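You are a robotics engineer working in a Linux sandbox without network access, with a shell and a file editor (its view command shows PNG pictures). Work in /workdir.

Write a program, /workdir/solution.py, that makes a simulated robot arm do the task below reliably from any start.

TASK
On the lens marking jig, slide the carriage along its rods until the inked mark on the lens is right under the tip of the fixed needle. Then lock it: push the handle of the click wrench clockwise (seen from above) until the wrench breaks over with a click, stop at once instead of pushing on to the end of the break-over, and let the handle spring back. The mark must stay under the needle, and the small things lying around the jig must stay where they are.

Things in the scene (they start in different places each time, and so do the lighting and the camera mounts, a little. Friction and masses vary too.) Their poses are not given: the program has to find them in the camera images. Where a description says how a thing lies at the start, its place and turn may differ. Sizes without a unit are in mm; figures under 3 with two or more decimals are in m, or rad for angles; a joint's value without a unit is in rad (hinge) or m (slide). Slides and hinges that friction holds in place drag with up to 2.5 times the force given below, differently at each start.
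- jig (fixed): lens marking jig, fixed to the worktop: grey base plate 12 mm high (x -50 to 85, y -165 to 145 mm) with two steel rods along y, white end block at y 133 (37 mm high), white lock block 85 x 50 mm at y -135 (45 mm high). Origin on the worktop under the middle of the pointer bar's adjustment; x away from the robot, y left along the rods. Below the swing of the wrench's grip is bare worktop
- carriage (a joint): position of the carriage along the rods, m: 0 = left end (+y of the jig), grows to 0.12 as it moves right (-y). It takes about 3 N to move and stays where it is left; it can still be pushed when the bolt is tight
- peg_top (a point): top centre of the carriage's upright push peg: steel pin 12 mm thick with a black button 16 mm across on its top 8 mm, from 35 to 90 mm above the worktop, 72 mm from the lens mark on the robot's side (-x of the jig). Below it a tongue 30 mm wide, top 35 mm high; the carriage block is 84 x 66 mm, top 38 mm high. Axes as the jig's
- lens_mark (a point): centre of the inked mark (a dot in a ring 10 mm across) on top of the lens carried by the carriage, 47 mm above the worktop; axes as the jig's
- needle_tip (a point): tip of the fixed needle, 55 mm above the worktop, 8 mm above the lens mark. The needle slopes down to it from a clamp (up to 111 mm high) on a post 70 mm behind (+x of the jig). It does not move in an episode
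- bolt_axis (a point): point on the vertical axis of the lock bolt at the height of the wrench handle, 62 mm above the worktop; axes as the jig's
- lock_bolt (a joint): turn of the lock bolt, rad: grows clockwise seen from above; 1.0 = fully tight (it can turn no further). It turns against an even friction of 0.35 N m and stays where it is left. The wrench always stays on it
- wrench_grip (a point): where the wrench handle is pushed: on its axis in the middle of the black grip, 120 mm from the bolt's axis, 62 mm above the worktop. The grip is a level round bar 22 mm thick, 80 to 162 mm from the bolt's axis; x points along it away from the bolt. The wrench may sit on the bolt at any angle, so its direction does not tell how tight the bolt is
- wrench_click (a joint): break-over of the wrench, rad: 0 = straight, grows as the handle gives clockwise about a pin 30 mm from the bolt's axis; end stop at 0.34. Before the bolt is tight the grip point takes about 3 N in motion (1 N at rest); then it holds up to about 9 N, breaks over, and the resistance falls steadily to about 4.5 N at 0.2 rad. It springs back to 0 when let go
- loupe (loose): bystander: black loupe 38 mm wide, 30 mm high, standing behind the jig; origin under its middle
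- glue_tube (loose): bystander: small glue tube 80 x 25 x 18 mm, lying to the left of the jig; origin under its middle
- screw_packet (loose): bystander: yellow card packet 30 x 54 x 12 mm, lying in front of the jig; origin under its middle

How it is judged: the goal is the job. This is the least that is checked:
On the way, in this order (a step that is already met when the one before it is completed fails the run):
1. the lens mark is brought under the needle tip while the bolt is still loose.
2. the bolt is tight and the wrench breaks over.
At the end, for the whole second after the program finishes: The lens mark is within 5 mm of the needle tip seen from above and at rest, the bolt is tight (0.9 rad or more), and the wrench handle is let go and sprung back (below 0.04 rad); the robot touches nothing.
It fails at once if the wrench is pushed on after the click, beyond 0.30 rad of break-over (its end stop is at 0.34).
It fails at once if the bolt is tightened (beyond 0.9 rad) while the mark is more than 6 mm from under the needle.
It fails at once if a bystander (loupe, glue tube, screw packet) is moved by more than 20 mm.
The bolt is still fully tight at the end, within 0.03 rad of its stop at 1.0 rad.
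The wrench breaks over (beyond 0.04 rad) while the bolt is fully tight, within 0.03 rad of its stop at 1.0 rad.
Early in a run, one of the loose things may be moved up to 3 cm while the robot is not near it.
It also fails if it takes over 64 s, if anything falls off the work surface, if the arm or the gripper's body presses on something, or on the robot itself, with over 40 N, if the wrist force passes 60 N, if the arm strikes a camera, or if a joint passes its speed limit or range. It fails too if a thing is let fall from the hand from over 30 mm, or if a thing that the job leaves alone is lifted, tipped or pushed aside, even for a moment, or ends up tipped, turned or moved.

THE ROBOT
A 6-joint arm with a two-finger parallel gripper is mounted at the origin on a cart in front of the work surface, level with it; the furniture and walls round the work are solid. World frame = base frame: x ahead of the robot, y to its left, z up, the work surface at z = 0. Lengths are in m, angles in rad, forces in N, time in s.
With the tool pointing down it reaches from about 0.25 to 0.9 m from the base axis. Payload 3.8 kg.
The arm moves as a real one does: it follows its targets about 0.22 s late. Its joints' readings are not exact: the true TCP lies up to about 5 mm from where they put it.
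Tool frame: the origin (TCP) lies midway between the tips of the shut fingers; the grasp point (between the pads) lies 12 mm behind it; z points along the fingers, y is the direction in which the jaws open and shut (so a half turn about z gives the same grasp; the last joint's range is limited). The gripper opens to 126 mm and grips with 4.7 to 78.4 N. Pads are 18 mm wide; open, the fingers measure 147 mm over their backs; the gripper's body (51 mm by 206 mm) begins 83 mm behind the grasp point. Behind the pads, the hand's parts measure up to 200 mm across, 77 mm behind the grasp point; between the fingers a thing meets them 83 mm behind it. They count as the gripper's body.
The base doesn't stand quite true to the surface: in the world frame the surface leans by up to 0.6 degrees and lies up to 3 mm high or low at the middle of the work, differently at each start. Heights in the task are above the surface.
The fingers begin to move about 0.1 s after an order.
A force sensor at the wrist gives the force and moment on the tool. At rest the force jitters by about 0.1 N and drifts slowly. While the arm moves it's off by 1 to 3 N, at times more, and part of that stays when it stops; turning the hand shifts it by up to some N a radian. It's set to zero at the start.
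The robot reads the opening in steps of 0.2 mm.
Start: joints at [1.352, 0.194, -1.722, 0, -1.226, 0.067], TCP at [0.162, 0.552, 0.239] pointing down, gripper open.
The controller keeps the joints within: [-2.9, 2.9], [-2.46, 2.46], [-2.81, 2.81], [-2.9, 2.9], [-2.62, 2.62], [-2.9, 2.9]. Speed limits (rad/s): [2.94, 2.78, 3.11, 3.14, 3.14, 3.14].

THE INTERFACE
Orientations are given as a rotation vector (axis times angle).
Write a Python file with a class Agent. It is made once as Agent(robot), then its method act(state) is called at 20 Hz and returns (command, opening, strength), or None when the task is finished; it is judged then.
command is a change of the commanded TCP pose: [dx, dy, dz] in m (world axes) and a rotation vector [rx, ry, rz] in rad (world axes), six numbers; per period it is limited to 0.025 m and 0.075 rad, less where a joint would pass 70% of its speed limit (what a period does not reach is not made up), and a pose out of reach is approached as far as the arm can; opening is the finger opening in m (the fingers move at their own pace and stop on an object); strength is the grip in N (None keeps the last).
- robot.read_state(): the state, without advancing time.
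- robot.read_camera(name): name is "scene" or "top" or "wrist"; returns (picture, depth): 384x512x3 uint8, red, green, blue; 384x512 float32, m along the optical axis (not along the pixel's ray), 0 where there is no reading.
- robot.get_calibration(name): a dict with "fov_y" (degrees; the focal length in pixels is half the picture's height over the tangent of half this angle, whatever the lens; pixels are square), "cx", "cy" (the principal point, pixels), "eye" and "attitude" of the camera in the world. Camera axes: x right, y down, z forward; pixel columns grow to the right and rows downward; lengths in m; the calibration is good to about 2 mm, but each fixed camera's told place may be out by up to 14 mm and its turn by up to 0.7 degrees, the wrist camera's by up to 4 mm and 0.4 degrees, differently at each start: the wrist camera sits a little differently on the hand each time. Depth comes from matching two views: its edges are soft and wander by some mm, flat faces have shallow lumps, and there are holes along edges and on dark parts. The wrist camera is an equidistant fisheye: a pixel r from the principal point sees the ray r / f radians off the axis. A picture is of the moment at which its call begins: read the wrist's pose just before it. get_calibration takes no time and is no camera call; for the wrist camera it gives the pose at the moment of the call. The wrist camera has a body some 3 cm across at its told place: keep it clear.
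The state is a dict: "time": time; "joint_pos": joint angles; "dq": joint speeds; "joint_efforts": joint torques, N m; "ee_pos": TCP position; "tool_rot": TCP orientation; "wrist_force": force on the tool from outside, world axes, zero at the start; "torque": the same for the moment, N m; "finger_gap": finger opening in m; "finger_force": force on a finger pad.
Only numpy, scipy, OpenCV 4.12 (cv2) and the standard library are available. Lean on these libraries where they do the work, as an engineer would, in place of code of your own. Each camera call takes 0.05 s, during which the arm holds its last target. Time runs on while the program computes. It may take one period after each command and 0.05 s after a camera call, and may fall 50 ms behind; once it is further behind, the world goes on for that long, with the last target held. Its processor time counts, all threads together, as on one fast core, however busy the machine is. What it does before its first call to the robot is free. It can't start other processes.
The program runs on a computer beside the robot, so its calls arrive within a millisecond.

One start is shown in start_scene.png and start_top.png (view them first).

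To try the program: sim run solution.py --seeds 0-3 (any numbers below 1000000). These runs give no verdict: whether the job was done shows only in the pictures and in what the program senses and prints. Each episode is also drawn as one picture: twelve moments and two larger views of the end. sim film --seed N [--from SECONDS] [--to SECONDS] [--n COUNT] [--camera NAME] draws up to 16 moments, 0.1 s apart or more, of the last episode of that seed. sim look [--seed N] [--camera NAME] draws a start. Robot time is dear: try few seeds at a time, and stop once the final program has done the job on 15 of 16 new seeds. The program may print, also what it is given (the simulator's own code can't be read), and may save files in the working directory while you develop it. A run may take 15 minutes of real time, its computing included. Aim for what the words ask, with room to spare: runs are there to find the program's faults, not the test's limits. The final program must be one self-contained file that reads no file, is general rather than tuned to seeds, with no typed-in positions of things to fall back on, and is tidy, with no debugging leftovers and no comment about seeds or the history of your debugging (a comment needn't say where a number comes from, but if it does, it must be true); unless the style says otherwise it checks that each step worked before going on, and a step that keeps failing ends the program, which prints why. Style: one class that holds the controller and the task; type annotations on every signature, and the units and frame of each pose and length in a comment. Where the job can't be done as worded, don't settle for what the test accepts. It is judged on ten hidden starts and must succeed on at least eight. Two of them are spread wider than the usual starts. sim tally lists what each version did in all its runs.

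```bash
cd /workdir; ls -la; sim --help; sim run --help; nproc; python3 -V
```

View /workdir/start_scene.png

View /workdir/start_top.png

```text
total 480
drwxr-xr-x  3 agent agent   4096 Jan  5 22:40 .
drwxr-xr-x 23 root  root    4096 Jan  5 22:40 ..
drwxr-xr-x  2 agent agent   4096 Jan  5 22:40 pics
-rw-r--r--  1 agent agent 259573 Jan  1  1970 start_scene.png
-rw-r--r--  1 agent agent 213496 Jan  1  1970 start_top.png
usage: sim [-h] {run,look,film,tally} ...

positional arguments:
  {run,look,film,tally}

options:
  -h, --help            show this help message and exit
usage: sim run [-h] [--seeds SEEDS] [--film] program

positional arguments:
  program

options:
  -h, --help     show this help message and exit
  --seeds SEEDS
  --film
4
Python 3.13.15
```

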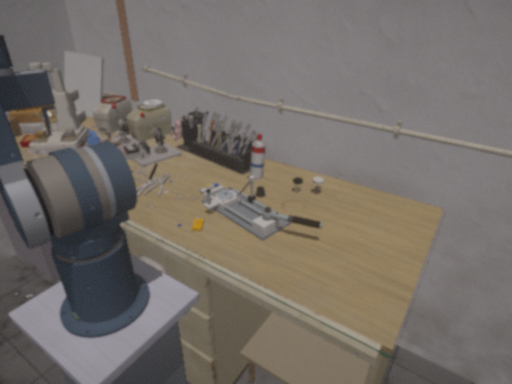

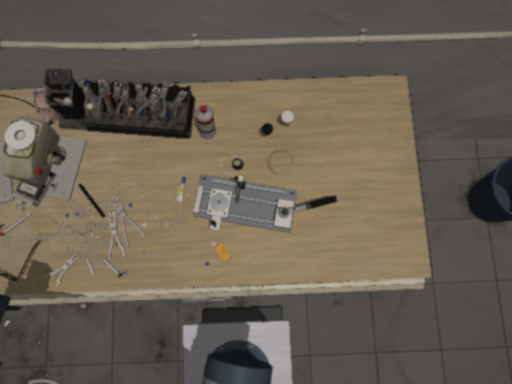

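```bash
cd /workdir; ls pics; sim look --help; sim film --help; sim tally; for s in 1 2 3 4 5 6; do sim look --seed $s --camera top; done; sim look --seed 1 --camera wrist; ls pics
```

```text
usage: sim look [-h] [--seed SEED] [--camera CAMERA]

options:
  -h, --help       show this help message and exit
  --seed SEED
  --camera CAMERA
usage: sim film [-h] [--seed SEED] [--from START] [--to STOP] [--n N]
                [--camera CAMERA]

options:
  -h, --help       show this help message and exit
  --seed SEED
  --from START
  --to STOP
  --n N
  --camera CAMERA
no runs yet
picture: /workdir/pics/look_1.png
picture: /workdir/pics/look_2.png
picture: /workdir/pics/look_3.png
picture: /workdir/pics/look_4.png
picture: /workdir/pics/look_5.png
picture: /workdir/pics/look_6.png
picture: /workdir/pics/look_7.png
look_1.png
look_2.png
look_3.png
look_4.png
look_5.png
look_6.png
look_7.png
```

```bash
cd /workdir; python3 -c "
import cv2,numpy as np
im=[cv2.imread(f'pics/look_{i}.png') for i in range(1,8)]
print([i.shape for i in im])
cv2.imwrite('m.png',np.vstack([np.hstack(im[:3]),np.hstack(im[3:6])]))"
```

View /workdir/m.png

View /workdir/pics/look_7.png

```text
[(384, 512, 3), (384, 512, 3), (384, 512, 3), (384, 512, 3), (384, 512, 3), (384, 512, 3), (384, 512, 3)]
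```

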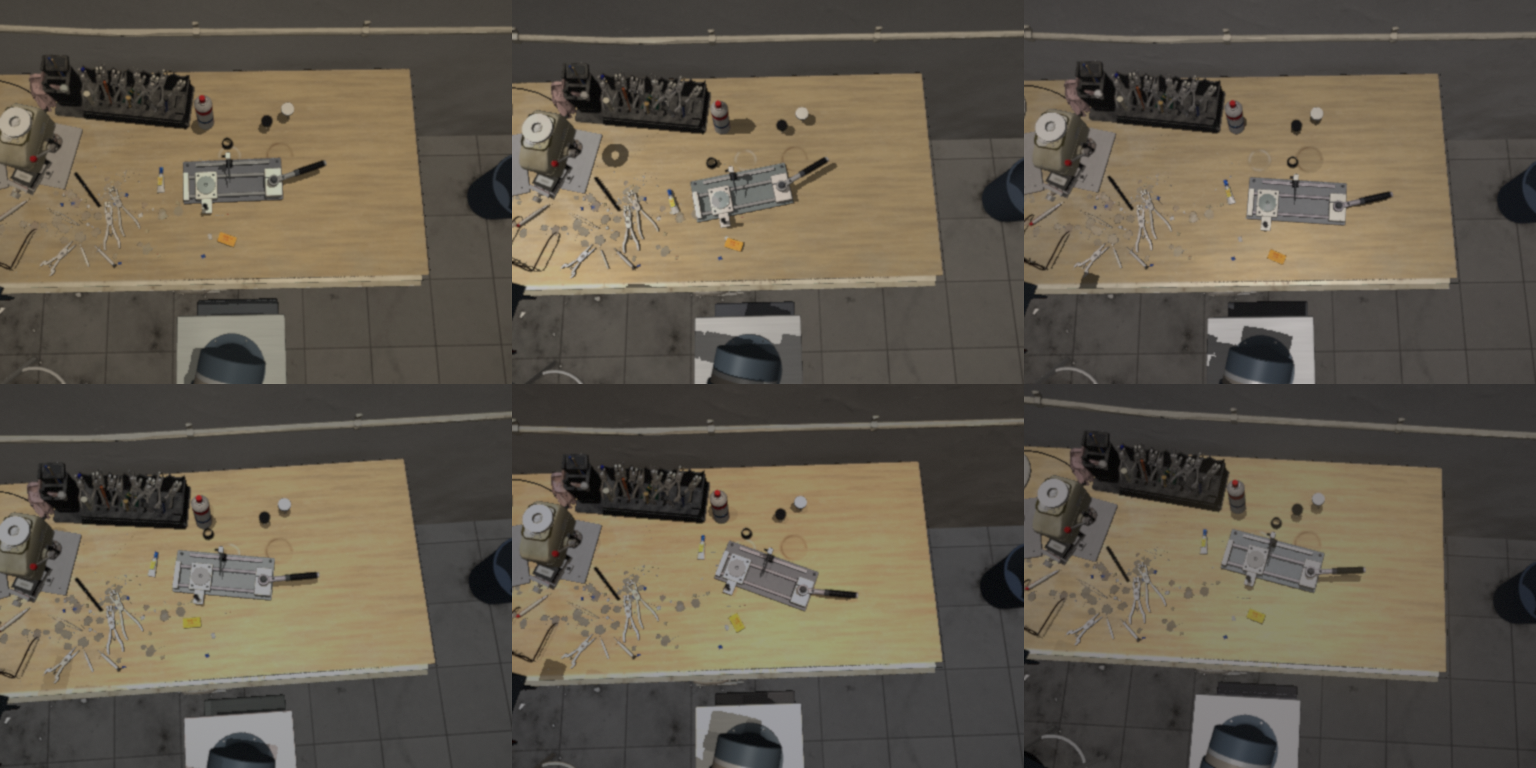

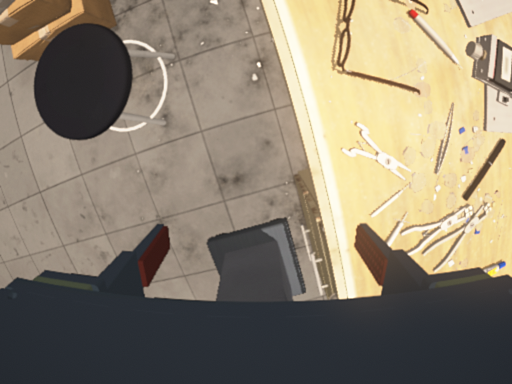

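```bash
cd /workdir; mkdir -p d; cat > cap0.py <<'E'
import numpy as np,pickle,time
class Agent:
    def __init__(s,r): s.r=r
    def act(s,st):
        o={'st':st}
        for n in ['top','scene','wrist']:
            o[n]=(s.r.get_calibration(n),)+tuple(s.r.read_camera(n)); print(n,o[n][0])
        print(st)
        pickle.dump(o,open('d/c0_%d.pkl'%int(abs(o['top'][0]['eye'][0])*1e6),'wb'))
E
time sim run cap0.py --seeds 0-3; ls d
```

```text
seed 0: ran (1.45 s)
  peaks (forces smoothed over 0.04 s; joint_speed as a share of its limit): {'wrist_N': 0.08, 'joint_speed': 0.0}
  printed:
    top {'fov_y': 46.84583720042772, 'cx': 254.26276301393722, 'cy': 193.28233705186847, 'eye': array([ 0.25895531, -0.05812371,  1.37190933]), 'attitude': array([-2.09704344,  2.11913851, -0.21939991])}
    scene {'fov_y': 58.18275700499266, 'cx': 253.89136283544772, 'cy': 191.24039768791954, 'eye': array([-0.29759213, -0.62124087,  0.63459377]), 'attitude': array([-1.8616808 ,  1.0545212 , -0.56282997])}
    wrist {'fov_y': 65.70646984690485, 'cx': 257.8744501132068, 'cy': 188.7578528730192, 'eye': array([0.17929604, 0.63182122, 0.41674163]), 'attitude': array([ 2.83375865, -0.40765685, -0.05645906])}
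    {'time': 0.0, 'joint_pos': array([ 1.35217331e+00,  1.94203533e-01, -1.72331054e+00,  8.54331849e-05,
           -1.22569669e+00,  6.71277218e-02]), 'dq': array([ 0.00139093, -0.00093464,  0.00810586, -0.00077611, -0.00159579,
           -0.00037608]), 'joint_efforts': array([ 1.51714449e-02, -5.14709133e+01,  3.43816527e+01, -9.12357494e-01,
           -4.46604991e-02,  1.74414412e-02]), 'ee_pos': array([0.16198767, 0.55116538, 0.23766407]), 'tool_rot': array([ 2.51434849e+00,  1.88186389e+00, -2.00974572e-03]), 'wrist_force': array([0., 0., 0.]), 'torque': array([-3.22737536e-05, -4.54102024e-04,  2.74691037e-04]), 'finger_force': 0.0, 'finger_gap': 0.126175}
seed 1: ran (1.45 s)
  peaks (forces smoothed over 0.04 s; joint_speed as a share of its limit): {'wrist_N': 0.03, 'joint_speed': 0.0}
  printed:
    top {'fov_y': 46.84583720042772, 'cx': 254.26276301393722, 'cy': 193.28233705186847, 'eye': array([ 0.25985365, -0.05741459,  1.36034776]), 'attitude': array([-2.10742894,  2.1474944 , -0.19191514])}
    scene {'fov_y': 58.18275700499266, 'cx': 253.89136283544772, 'cy': 191.24039768791954, 'eye': array([-0.27282804, -0.59663274,  0.63659957]), 'attitude': array([-1.88453207,  1.02727637, -0.58222767])}
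    wrist {'fov_y': 65.70646984690485, 'cx': 257.8744501132068, 'cy': 188.7578528730192, 'eye': array([0.17918555, 0.63135055, 0.41595411]), 'attitude': array([ 2.83237347, -0.40746866, -0.05659044])}
    {'time': 0.0, 'joint_pos': array([ 1.35221153e+00,  1.94232473e-01, -1.72382051e+00,  5.36661053e-05,
           -1.22568922e+00,  6.72166714e-02]), 'dq': array([-0.00054682,  0.00054638, -0.00314339,  0.00023102,  0.00368873,
            0.00207957]), 'joint_efforts': array([-2.64116045e-01, -5.10334732e+01,  2.34779943e+01, -9.26388858e-01,
            2.95551357e-02,  4.06221130e-02]), 'ee_pos': array([0.16191913, 0.5509099 , 0.23740212]), 'tool_rot': array([ 2.51409028,  1.88159225, -0.00261177]), 'wrist_force': array([0., 0., 0.]), 'torque': array([0.0052633 , 0.00350866, 0.00198327]), 'finger_force': 0.0, 'finger_gap': 0.126175}
seed 2: ran (1.45 s)
  peaks (forces smoothed over 0.04 s; joint_speed as a share of its limit): {'wrist_N': 0.03, 'joint_speed': 0.0}
  printed:
    top {'fov_y': 46.84583720042772, 'cx': 254.26276301393722, 'cy': 193.28233705186847, 'eye': array([ 0.23942999, -0.07919148,  1.3949525 ]), 'attitude': array([-2.07404227,  2.13204225, -0.20876526])}
    scene {'fov_y': 58.18275700499266, 'cx': 253.89136283544772, 'cy': 191.24039768791954, 'eye': array([-0.3060461 , -0.61594289,  0.62966632]), 'attitude': array([-1.88226995,  1.02375988, -0.58605354])}
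    wrist {'fov_y': 65.70646984690485, 'cx': 257.8744501132068, 'cy': 188.7578528730192, 'eye': array([0.17919197, 0.63134675, 0.41595791]), 'attitude': array([ 2.83237265, -0.40747803, -0.05658832])}
    {'time': 0.0, 'joint_pos': array([ 1.35225024e+00,  1.94241494e-01, -1.72379437e+00,  8.16970719e-05,
           -1.22572198e+00,  6.72438211e-02]), 'dq': array([-0.0009069 , -0.00130758,  0.00175575,  0.0011161 ,  0.00151699,
           -0.00258007]), 'joint_efforts': array([ 8.45823799e-02, -5.16639563e+01,  2.33520032e+01, -9.07907375e-01,
           -4.26079876e-02, -3.13970628e-02]), 'ee_pos': array([0.16188909, 0.55091925, 0.23740821]), 'tool_rot': array([ 2.51409613,  1.88160064, -0.00265733]), 'wrist_force': array([0., 0., 0.]), 'torque': array([-8.07976369e-05,  7.64642597e-04,  5.76611976e-04]), 'finger_force': 0.0, 'finger_gap': 0.126175}
seed 3: ran (1.45 s)
  peaks (forces smoothed over 0.04 s; joint_speed as a share of its limit): {'wrist_N': 0.07, 'joint_speed': 0.0}
  printed:
    top {'fov_y': 46.84583720042772, 'cx': 254.26276301393722, 'cy': 193.28233705186847, 'eye': array([ 0.24243785, -0.07342982,  1.38424554]), 'attitude': array([-2.09954618,  2.12557385, -0.21409455])}
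    scene {'fov_y': 58.18275700499266, 'cx': 253.89136283544772, 'cy': 191.24039768791954, 'eye': array([-0.29906655, -0.59989681,  0.62834099]), 'attitude': array([-1.90517658,  0.96985764, -0.60774197])}
    wrist {'fov_y': 65.70646984690485, 'cx': 257.8744501132068, 'cy': 188.7578528730192, 'eye': array([0.17930111, 0.63181875, 0.41674424]), 'attitude': array([ 2.83375813, -0.4076666 , -0.05645689])}
    {'time': 0.0, 'joint_pos': array([ 1.35221249e+00,  1.94229336e-01, -1.72333141e+00,  7.59178314e-05,
           -1.22564160e+00,  6.71989803e-02]), 'dq': array([-0.00147152,  0.00165965,  0.01082694,  0.00172772, -0.0005233 ,
           -0.0016403 ]), 'joint_efforts': array([ 3.44174863e-01, -5.15987272e+01,  3.42544681e+01, -8.35134791e-01,
           -1.42116690e-02, -6.24484583e-03]), 'ee_pos': array([0.16197054, 0.55117746, 0.23763962]), 'tool_rot': array([ 2.51437454e+00,  1.88182679e+00, -1.99048070e-03]), 'wrist_force': array([0., 0., 0.]), 'torque': array([-0.0041435 ,  0.00064899,  0.0031587 ]), 'finger_force': 0.0, 'finger_gap': 0.126175}
4 run
c0_239429.pkl
c0_242437.pkl
c0_258955.pkl
c0_259853.pkl

real	0m5.726s
user	0m0.029s
sys	0m0.004s
```

```bash
cd /workdir; cat > v0.py <<'E'
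import numpy as np,pickle,glob,cv2
from scipy.spatial.transform import Rotation as R
def cloud(c,d,fish=False):
    f=192/np.tan(np.radians(c['fov_y'])/2)
    v,u=np.mgrid[:384,:512]; x=(u-c['cx'])/f;y=(v-c['cy'])/f
    if fish:
        r=np.hypot(x,y);k=np.tan(r)/r;x=x*k;y=y*k
    return np.stack([x*d,y*d,d],-1)@R.from_rotvec(c['attitude']).as_matrix().T+c['eye']
if __name__=='__main__':
  rows=[]
  for fn in sorted(glob.glob('d/c0*')):
    o=pickle.load(open(fn,'rb'))
    c,im,d=o['top'];P=cloud(c,d)
    h=cv2.applyColorMap(np.clip((P[...,2]+.02)/.12*255,0,255).astype(np.uint8),cv2.COLORMAP_TURBO);h[d==0]=0
    rows.append(cv2.resize(np.hstack([im[130:250,150:350,::-1],h[130:250,150:350]]),None,fx=3,fy=3,interpolation=cv2.INTER_CUBIC))
    print(P[200,245],P[110,205])
    st=o['st'];Rt=R.from_rotvec(st['tool_rot']);c=o['wrist'][0]
    print(Rt.inv().apply(c['eye']-st['ee_pos']),(Rt.inv()*R.from_rotvec(c['attitude'])).as_matrix().round(3),Rt.as_matrix().round(2))
  cv2.imwrite('m.png',np.vstack(rows))
E
python3 v0.py
```

View /workdir/m.png

```text
[ 0.51305493 -0.03382387  0.02852662] [0.76271963 0.07488584 0.16130167]
[ 0.08165625 -0.00606267 -0.17872737] [[ 0.    -0.961 -0.276]
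 [ 1.    -0.     0.001]
 [-0.001 -0.276  0.961]] [[ 0.28  0.96 -0.  ]
 [ 0.96 -0.28 -0.  ]
 [-0.    0.   -1.  ]]
[ 0.50012975 -0.04288628  0.04156069] [0.74912568 0.07014996 0.15719805]
[ 0.08196745 -0.00610132 -0.17923711] [[ 0.    -0.961 -0.276]
 [ 1.    -0.     0.001]
 [-0.001 -0.276  0.961]] [[ 0.28  0.96 -0.  ]
 [ 0.96 -0.28 -0.  ]
 [-0.    0.   -1.  ]]
[ 0.52515675 -0.02544934  0.03461527] [0.78593428 0.09144956 0.11981372]
[ 0.08197375 -0.00612587 -0.17921075] [[ 0.    -0.961 -0.276]
 [ 1.    -0.     0.001]
 [-0.001 -0.276  0.961]] [[ 0.28  0.96 -0.  ]
 [ 0.96 -0.28 -0.  ]
 [-0.    0.   -1.  ]]
[ 0.48645421 -0.03095649 -0.00209746] [0.73494632 0.07984358 0.1253861 ]
[ 0.08166167 -0.00609702 -0.17872839] [[ 0.    -0.961 -0.276]
 [ 1.    -0.     0.001]
 [-0.001 -0.276  0.961]] [[ 0.28  0.96 -0.  ]
 [ 0.96 -0.28 -0.  ]
 [-0.    0.   -1.  ]]
```

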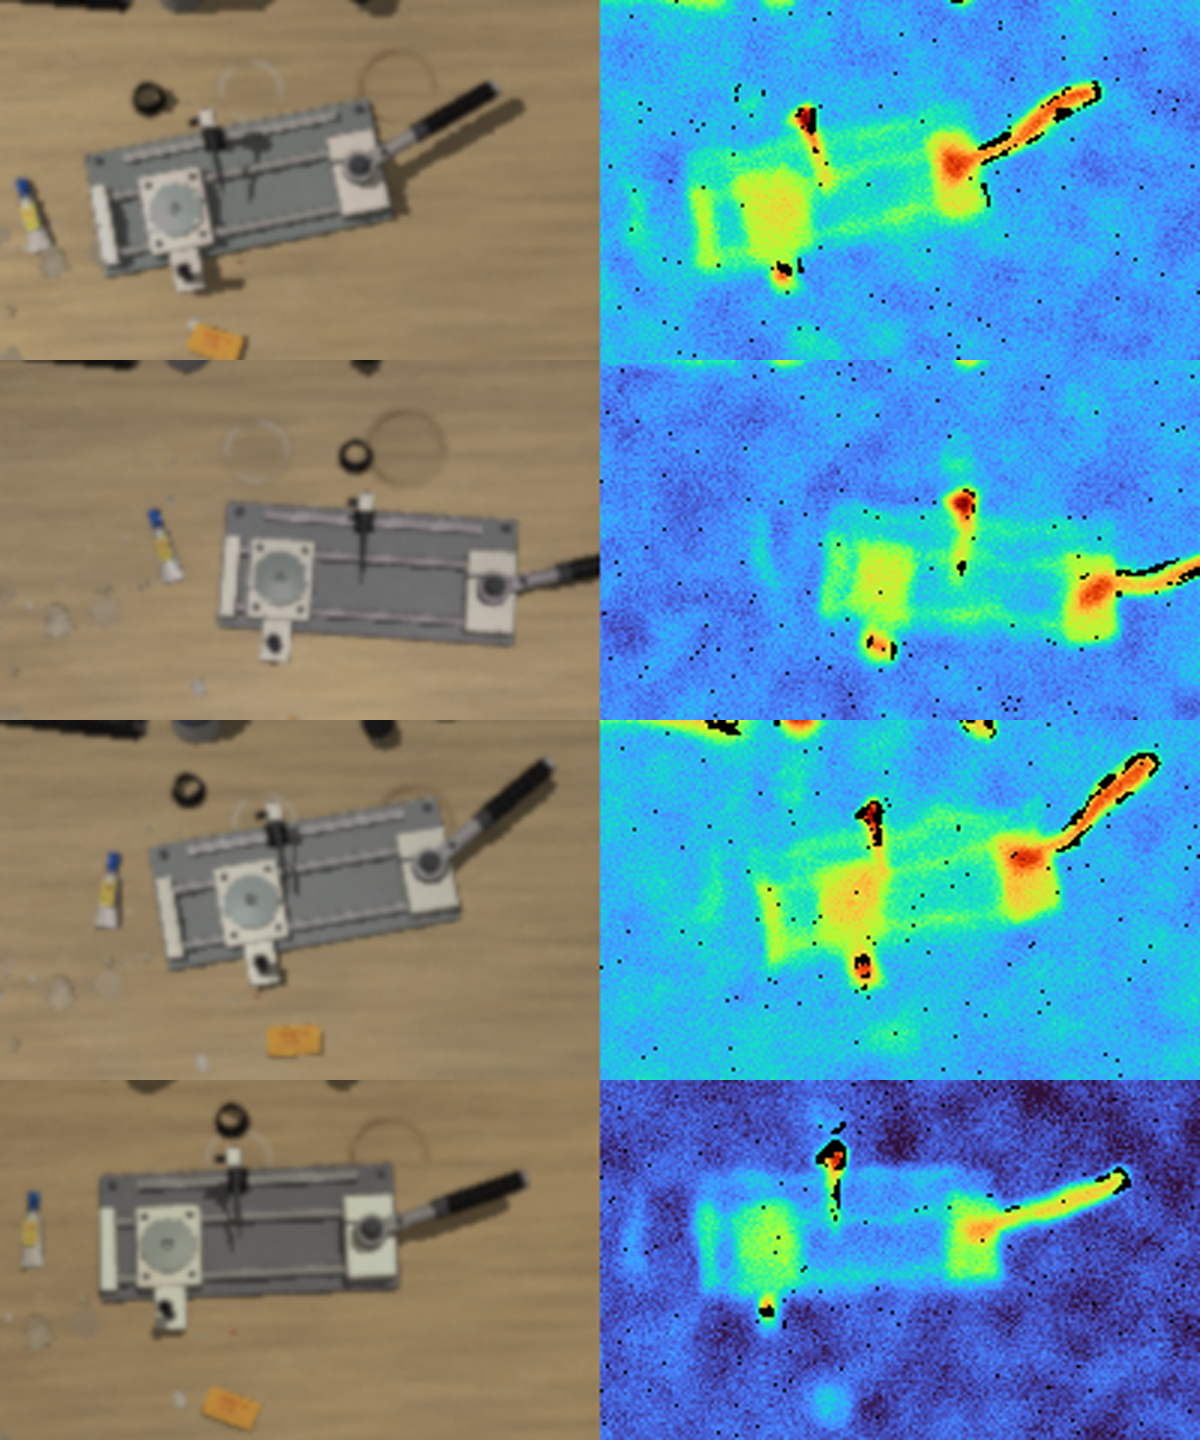

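```bash
cd /workdir; cat > cap1.py <<'E'
import numpy as np,pickle,time,cv2
from scipy.spatial.transform import Rotation as R
def cloud(c,d,fish=False):
    f=192/np.tan(np.radians(c['fov_y'])/2)
    v,u=np.mgrid[:384,:512]; x=(u-c['cx'])/f;y=(v-c['cy'])/f
    if fish:
        r=np.hypot(x,y);k=np.tan(r)/r;x=x*k;y=y*k
    return np.stack([x*d,y*d,d],-1)@R.from_rotvec(c['attitude']).as_matrix().T+c['eye']
def coarse(c,d):
    P=cloud(c,d)[d>0]
    lo=np.array([.2,-.55]);cell=.005;n=(150,220)
    P=P[(P[:,0]>.2)&(P[:,0]<.949)&(abs(P[:,1])<.549)]
    A=np.c_[P[:,:2],np.ones(len(P))];pl=np.zeros(3)
    for tol in(.04,.015,.008,.006):
        k=abs(P[:,2]-A@pl)<tol;pl=np.linalg.lstsq(A[k],P[k,2],rcond=None)[0]
    h=np.clip(P[:,2]-A@pl,-.02,.08)
    ij=((P[:,:2]-lo)/cell).astype(int);idx=ij[:,0]*n[1]+ij[:,1]
    s=np.bincount(idx,h,n[0]*n[1]).reshape(n);w=np.bincount(idx,None,n[0]*n[1]).reshape(n).astype(float)
    H=(cv2.GaussianBlur(s,(0,0),.8)/(cv2.GaussianBlur(w,(0,0),.8)+1e-6)).astype(np.float32)
    g=np.arange(-42,43)*cell;X,Y=np.meshgrid(g,g,indexing='ij');res=[]
    for yaw in np.radians(np.arange(-60,61,3)):
        x=X*np.cos(yaw)+Y*np.sin(yaw);y=-X*np.sin(yaw)+Y*np.cos(yaw)
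        box=lambda a,b,c,d:(x>a)&(x<b)&(y>c)&(y<d)
        T=np.zeros(X.shape,np.float32)
        T[box(-.05,.085,-.165,.145)]=.014;T[box(-.042,.042,-.0,.11)]=.028
        T[box(-.042,.042,.125,.141)]=.037;T[box(-.042,.042,-.16,-.11)]=.048
        M=box(-.075,.11,-.19,.17).astype(np.float32)
        e=cv2.matchTemplate(H,T,cv2.TM_SQDIFF,mask=M)/M.sum()
        i=np.unravel_index(e.argmin(),e.shape);res.append((e[i]**.5,yaw,*(lo+(np.array(i)+42.5)*cell)))
    return min(res)
def down(yaw): return R.from_euler('z',yaw)*R.from_euler('x',np.pi)
class Agent:
    def __init__(s,r): s.r=r;s.g=s.run()
    def act(s,st):
        s.st=st;return next(s.g,None)
    def move(s,p,rot,T,op=.06):
        p0=s.p.copy();w=(rot*s.R.inv()).as_rotvec();n=int(T*20);a=0
        for i in range(1,n+1):
            t=i/n;b=t*t*(3-2*t);yield np.r_[(p-p0)*(b-a),w*(b-a)],op,20;a=b
        s.p=p;s.R=rot
        for i in range(14): yield np.zeros(6),op,20
        print(s.st['time'],(s.st['ee_pos']-p).round(4),(R.from_rotvec(s.st['tool_rot'])*rot.inv()).as_rotvec().round(4),s.st['wrist_force'].round(2))
    def run(s):
        s.p=s.st['ee_pos'].copy();s.R=R.from_rotvec(s.st['tool_rot'])
        c=s.r.get_calibration('top');im,d=s.r.read_camera('top');t=time.process_time()
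        e,yaw,x,y=coarse(c,d);print(e,yaw,x,y,time.process_time()-t)
        o={'top':(c,im,d),'jig':(x,y,yaw),'w':[]}
        W=lambda *p:R.from_euler('z',yaw).apply(p)+[x,y,0]
        yield from s.move(s.p+[0,0,.06],s.R,.6)
        for p,T in((W(-.03,-.03,.24),3),(W(-.04,-.03,.16),1),(W(-.072,.03,.13),1),(W(-.04,-.19,.13),1.5)):
            yield from s.move(p,down(yaw),T)
            o['w'].append((s.r.read_state(),s.r.get_calibration('wrist'),*s.r.read_camera('wrist')))
        pickle.dump(o,open('d/c1_%d.pkl'%int(abs(c['eye'][0])*1e6),'wb'))
E
python3 -c "
from cap1 import *
import glob
for f in sorted(glob.glob('d/c0*')):
    c,im,d=pickle.load(open(f,'rb'))['top'];print(coarse(c,d))
"; sim run cap1.py --seeds 0-2
python3 -c "
import pickle,glob,cv2,numpy as np
cv2.imwrite('m.png',np.vstack([np.hstack([w[2][...,::-1] for w in pickle.load(open(f,'rb'))['w']]) for f in sorted(glob.glob('d/c1*'))]))"
```

View /workdir/m.png

```text
(np.float32(0.010816659), np.float64(0.15707963267948966), np.float64(0.5275000000000001), np.float64(0.022499999999999964))
(np.float32(0.011880558), np.float64(-0.15707963267948966), np.float64(0.4925), np.float64(-0.12250000000000005))
(np.float32(0.010413397), np.float64(0.15707963267948966), np.float64(0.5675), np.float64(-0.03750000000000009))
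(np.float32(0.011111851), np.float64(0.05235987755982989), np.float64(0.5325), np.float64(0.01749999999999996))
seed 0: ran (12.24 s, 0.09 s of it while the program computed)
  peaks (forces smoothed over 0.04 s; joint_speed as a share of its limit): {'wrist_N': 0.97, 'joint_speed': 0.29}
  printed:
    0.010413397 0.15707963267948966 0.5675 -0.03750000000000009 0.133029381
    1.4417 [0.0001 0.0005 0.0005] [ 0.0011 -0.0002 -0.    ] [-0.1   0.09 -0.36]
    5.1417 [0.     0.0006 0.0009] [-0.0001 -0.0016  0.0004] [ 0.19 -0.39 -0.43]
    6.8917 [0.0003 0.0004 0.0013] [-0.0001 -0.0024  0.0002] [ 0.47 -0.41  0.33]
    8.6417 [0.0002 0.0003 0.0009] [ 0.0001 -0.0017 -0.0002] [ 0.36 -0.62  0.07]
    10.8917 [0.0002 0.001  0.0009] [ 0.0008 -0.0019  0.0001] [ 0.46 -0.29  0.33]
seed 1: ran (12.24 s, 0.09 s of it while the program computed)
  peaks (forces smoothed over 0.04 s; joint_speed as a share of its limit): {'wrist_N': 0.99, 'joint_speed': 0.26}
  printed:
    0.011111851 0.05235987755982989 0.5325 0.01749999999999996 0.130641491
    1.4417 [0.0002 0.0007 0.0007] [ 0.0014 -0.0003  0.0001] [0.13 0.15 0.19]
    5.1417 [0.0001 0.0009 0.0011] [ 0.0002 -0.0021  0.0004] [-0.4   0.06  0.28]
    6.8917 [0.0003 0.0007 0.0013] [ 0.0002 -0.0025 -0.0001] [-0.43  0.07  0.14]
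    8.6417 [0.0003 0.0007 0.0011] [ 0.0004 -0.0022 -0.0004] [-0.61  0.02  0.15]
    10.8917 [0.0002 0.0008 0.0012] [-0.0005 -0.0021  0.001 ] [-0.3   0.41 -0.04]
seed 2: ran (12.24 s, 0.09 s of it while the program computed)
  peaks (forces smoothed over 0.04 s; joint_speed as a share of its limit): {'wrist_N': 0.99, 'joint_speed': 0.26}
  printed:
    0.010816659 0.15707963267948966 0.5275000000000001 0.022499999999999964 0.12774114999999997
    1.4417 [0.0002 0.0007 0.0007] [ 0.0014 -0.0004  0.    ] [ 0.06 -0.02  0.12]
    5.1417 [0.0001 0.0009 0.0011] [ 0.0001 -0.0022  0.0004] [-0.05 -0.21  0.23]
    6.8917 [0.0004 0.0007 0.0013] [ 0.0002 -0.0024  0.0002] [ 0.15 -0.23  0.23]
    8.6417 [0.0003 0.0007 0.0011] [ 0.0005 -0.0022 -0.0003] [ 0.01 -0.71 -0.01]
    10.8917 [0.0002 0.0011 0.0011] [ 0.0009 -0.0024  0.    ] [-0.05 -0.3   0.17]
seed 0 drawn, picture: /workdir/pics/film_7_0.png
seed 1 drawn, picture: /workdir/pics/film_7_1.png
seed 2 drawn, picture: /workdir/pics/film_7_2.png
3 run
```

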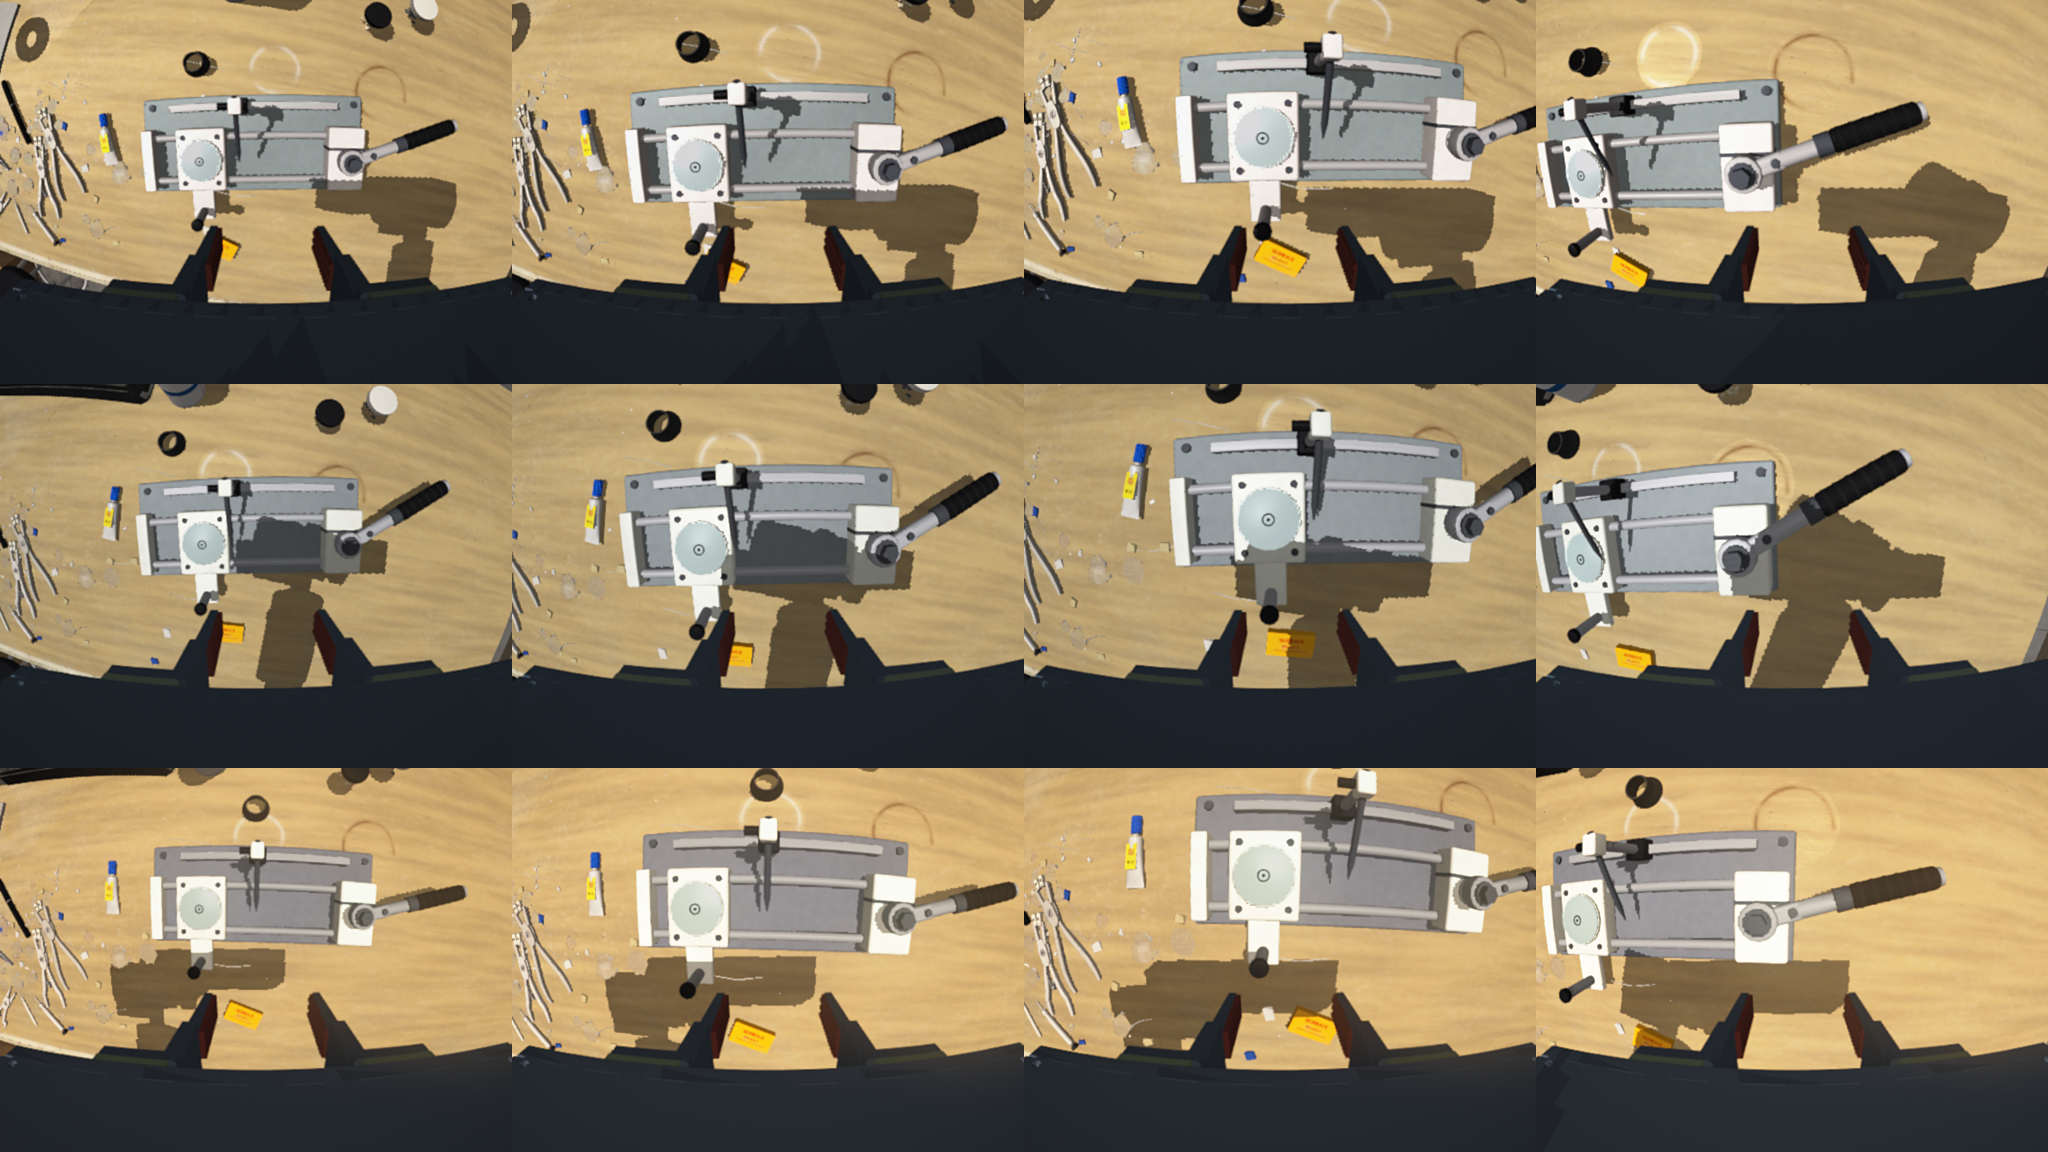

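```bash
cd /workdir; cat > v1.py <<'E'
from cap1 import *
import glob,sys
def proj(c,P):
    f=192/np.tan(np.radians(c['fov_y'])/2)
    q=(P-c['eye'])@R.from_rotvec(c['attitude']).as_matrix();r=np.hypot(q[...,0],q[...,1]);k=f*np.arctan2(r,q[...,2])/r
    return (c['cx']+k*q[...,0]).astype('f'),(c['cy']+k*q[...,1]).astype('f')
rows=[];rows2=[]
for f in sorted(glob.glob('d/c1*')):
    o=pickle.load(open(f,'rb'));x,y,yaw=o['jig'];Rz=R.from_euler('z',yaw).as_matrix()
    for k,(st,c,im,d) in enumerate(o['w']):
        P=cloud(c,d,True);Q=P[d>0];Q=Q[np.hypot(*(Q[:,:2]-c['eye'][:2]).T)<.25];A=np.c_[Q[:,:2]-[x,y],np.ones(len(Q))];pl=np.zeros(3)
        for tol in(.012,.006,.004,.003):
            m=abs(Q[:,2]-A@pl)<tol;pl=np.linalg.lstsq(A[m],Q[m,2],rcond=None)[0]
        print(k,pl.round(4),(Q[m,2]-A[m]@pl).std().round(4))
        if k>=2:
            h=cv2.applyColorMap(np.clip((P[...,2]+.01)/.12*255,0,255).astype(np.uint8),cv2.COLORMAP_TURBO);h[d==0]=0
            (rows if k==2 else rows2).append(cv2.resize(np.hstack([im[:250,130:480,::-1],h[:250,130:480]]),None,fx=2.5,fy=2.5,interpolation=cv2.INTER_CUBIC))
cv2.imwrite('m.png',np.vstack(rows));cv2.imwrite('m2.png',np.vstack(rows2))
E
python3 v1.py
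```

View /workdir/m.png

View /workdir/m2.png

```text
0 [ 0.0056 -0.0014 -0.0007] 0.001
1 [ 0.0057 -0.0011 -0.0005] 0.0009
2 [ 0.006  -0.0003  0.0002] 0.0009
3 [ 0.0046 -0.0016 -0.0017] 0.0008
0 [0.0005 0.0054 0.0093] 0.0009
1 [0.0005 0.0057 0.0085] 0.0009
2 [0.0009 0.006  0.0081] 0.0008
3 [-0.0006  0.0052  0.0083] 0.0008
0 [-0.007  -0.0043  0.0015] 0.001
1 [-0.0069 -0.004   0.0015] 0.0009
2 [-0.0066 -0.0033  0.0016] 0.0009
3 [-0.0081 -0.0044  0.0009] 0.0008
```

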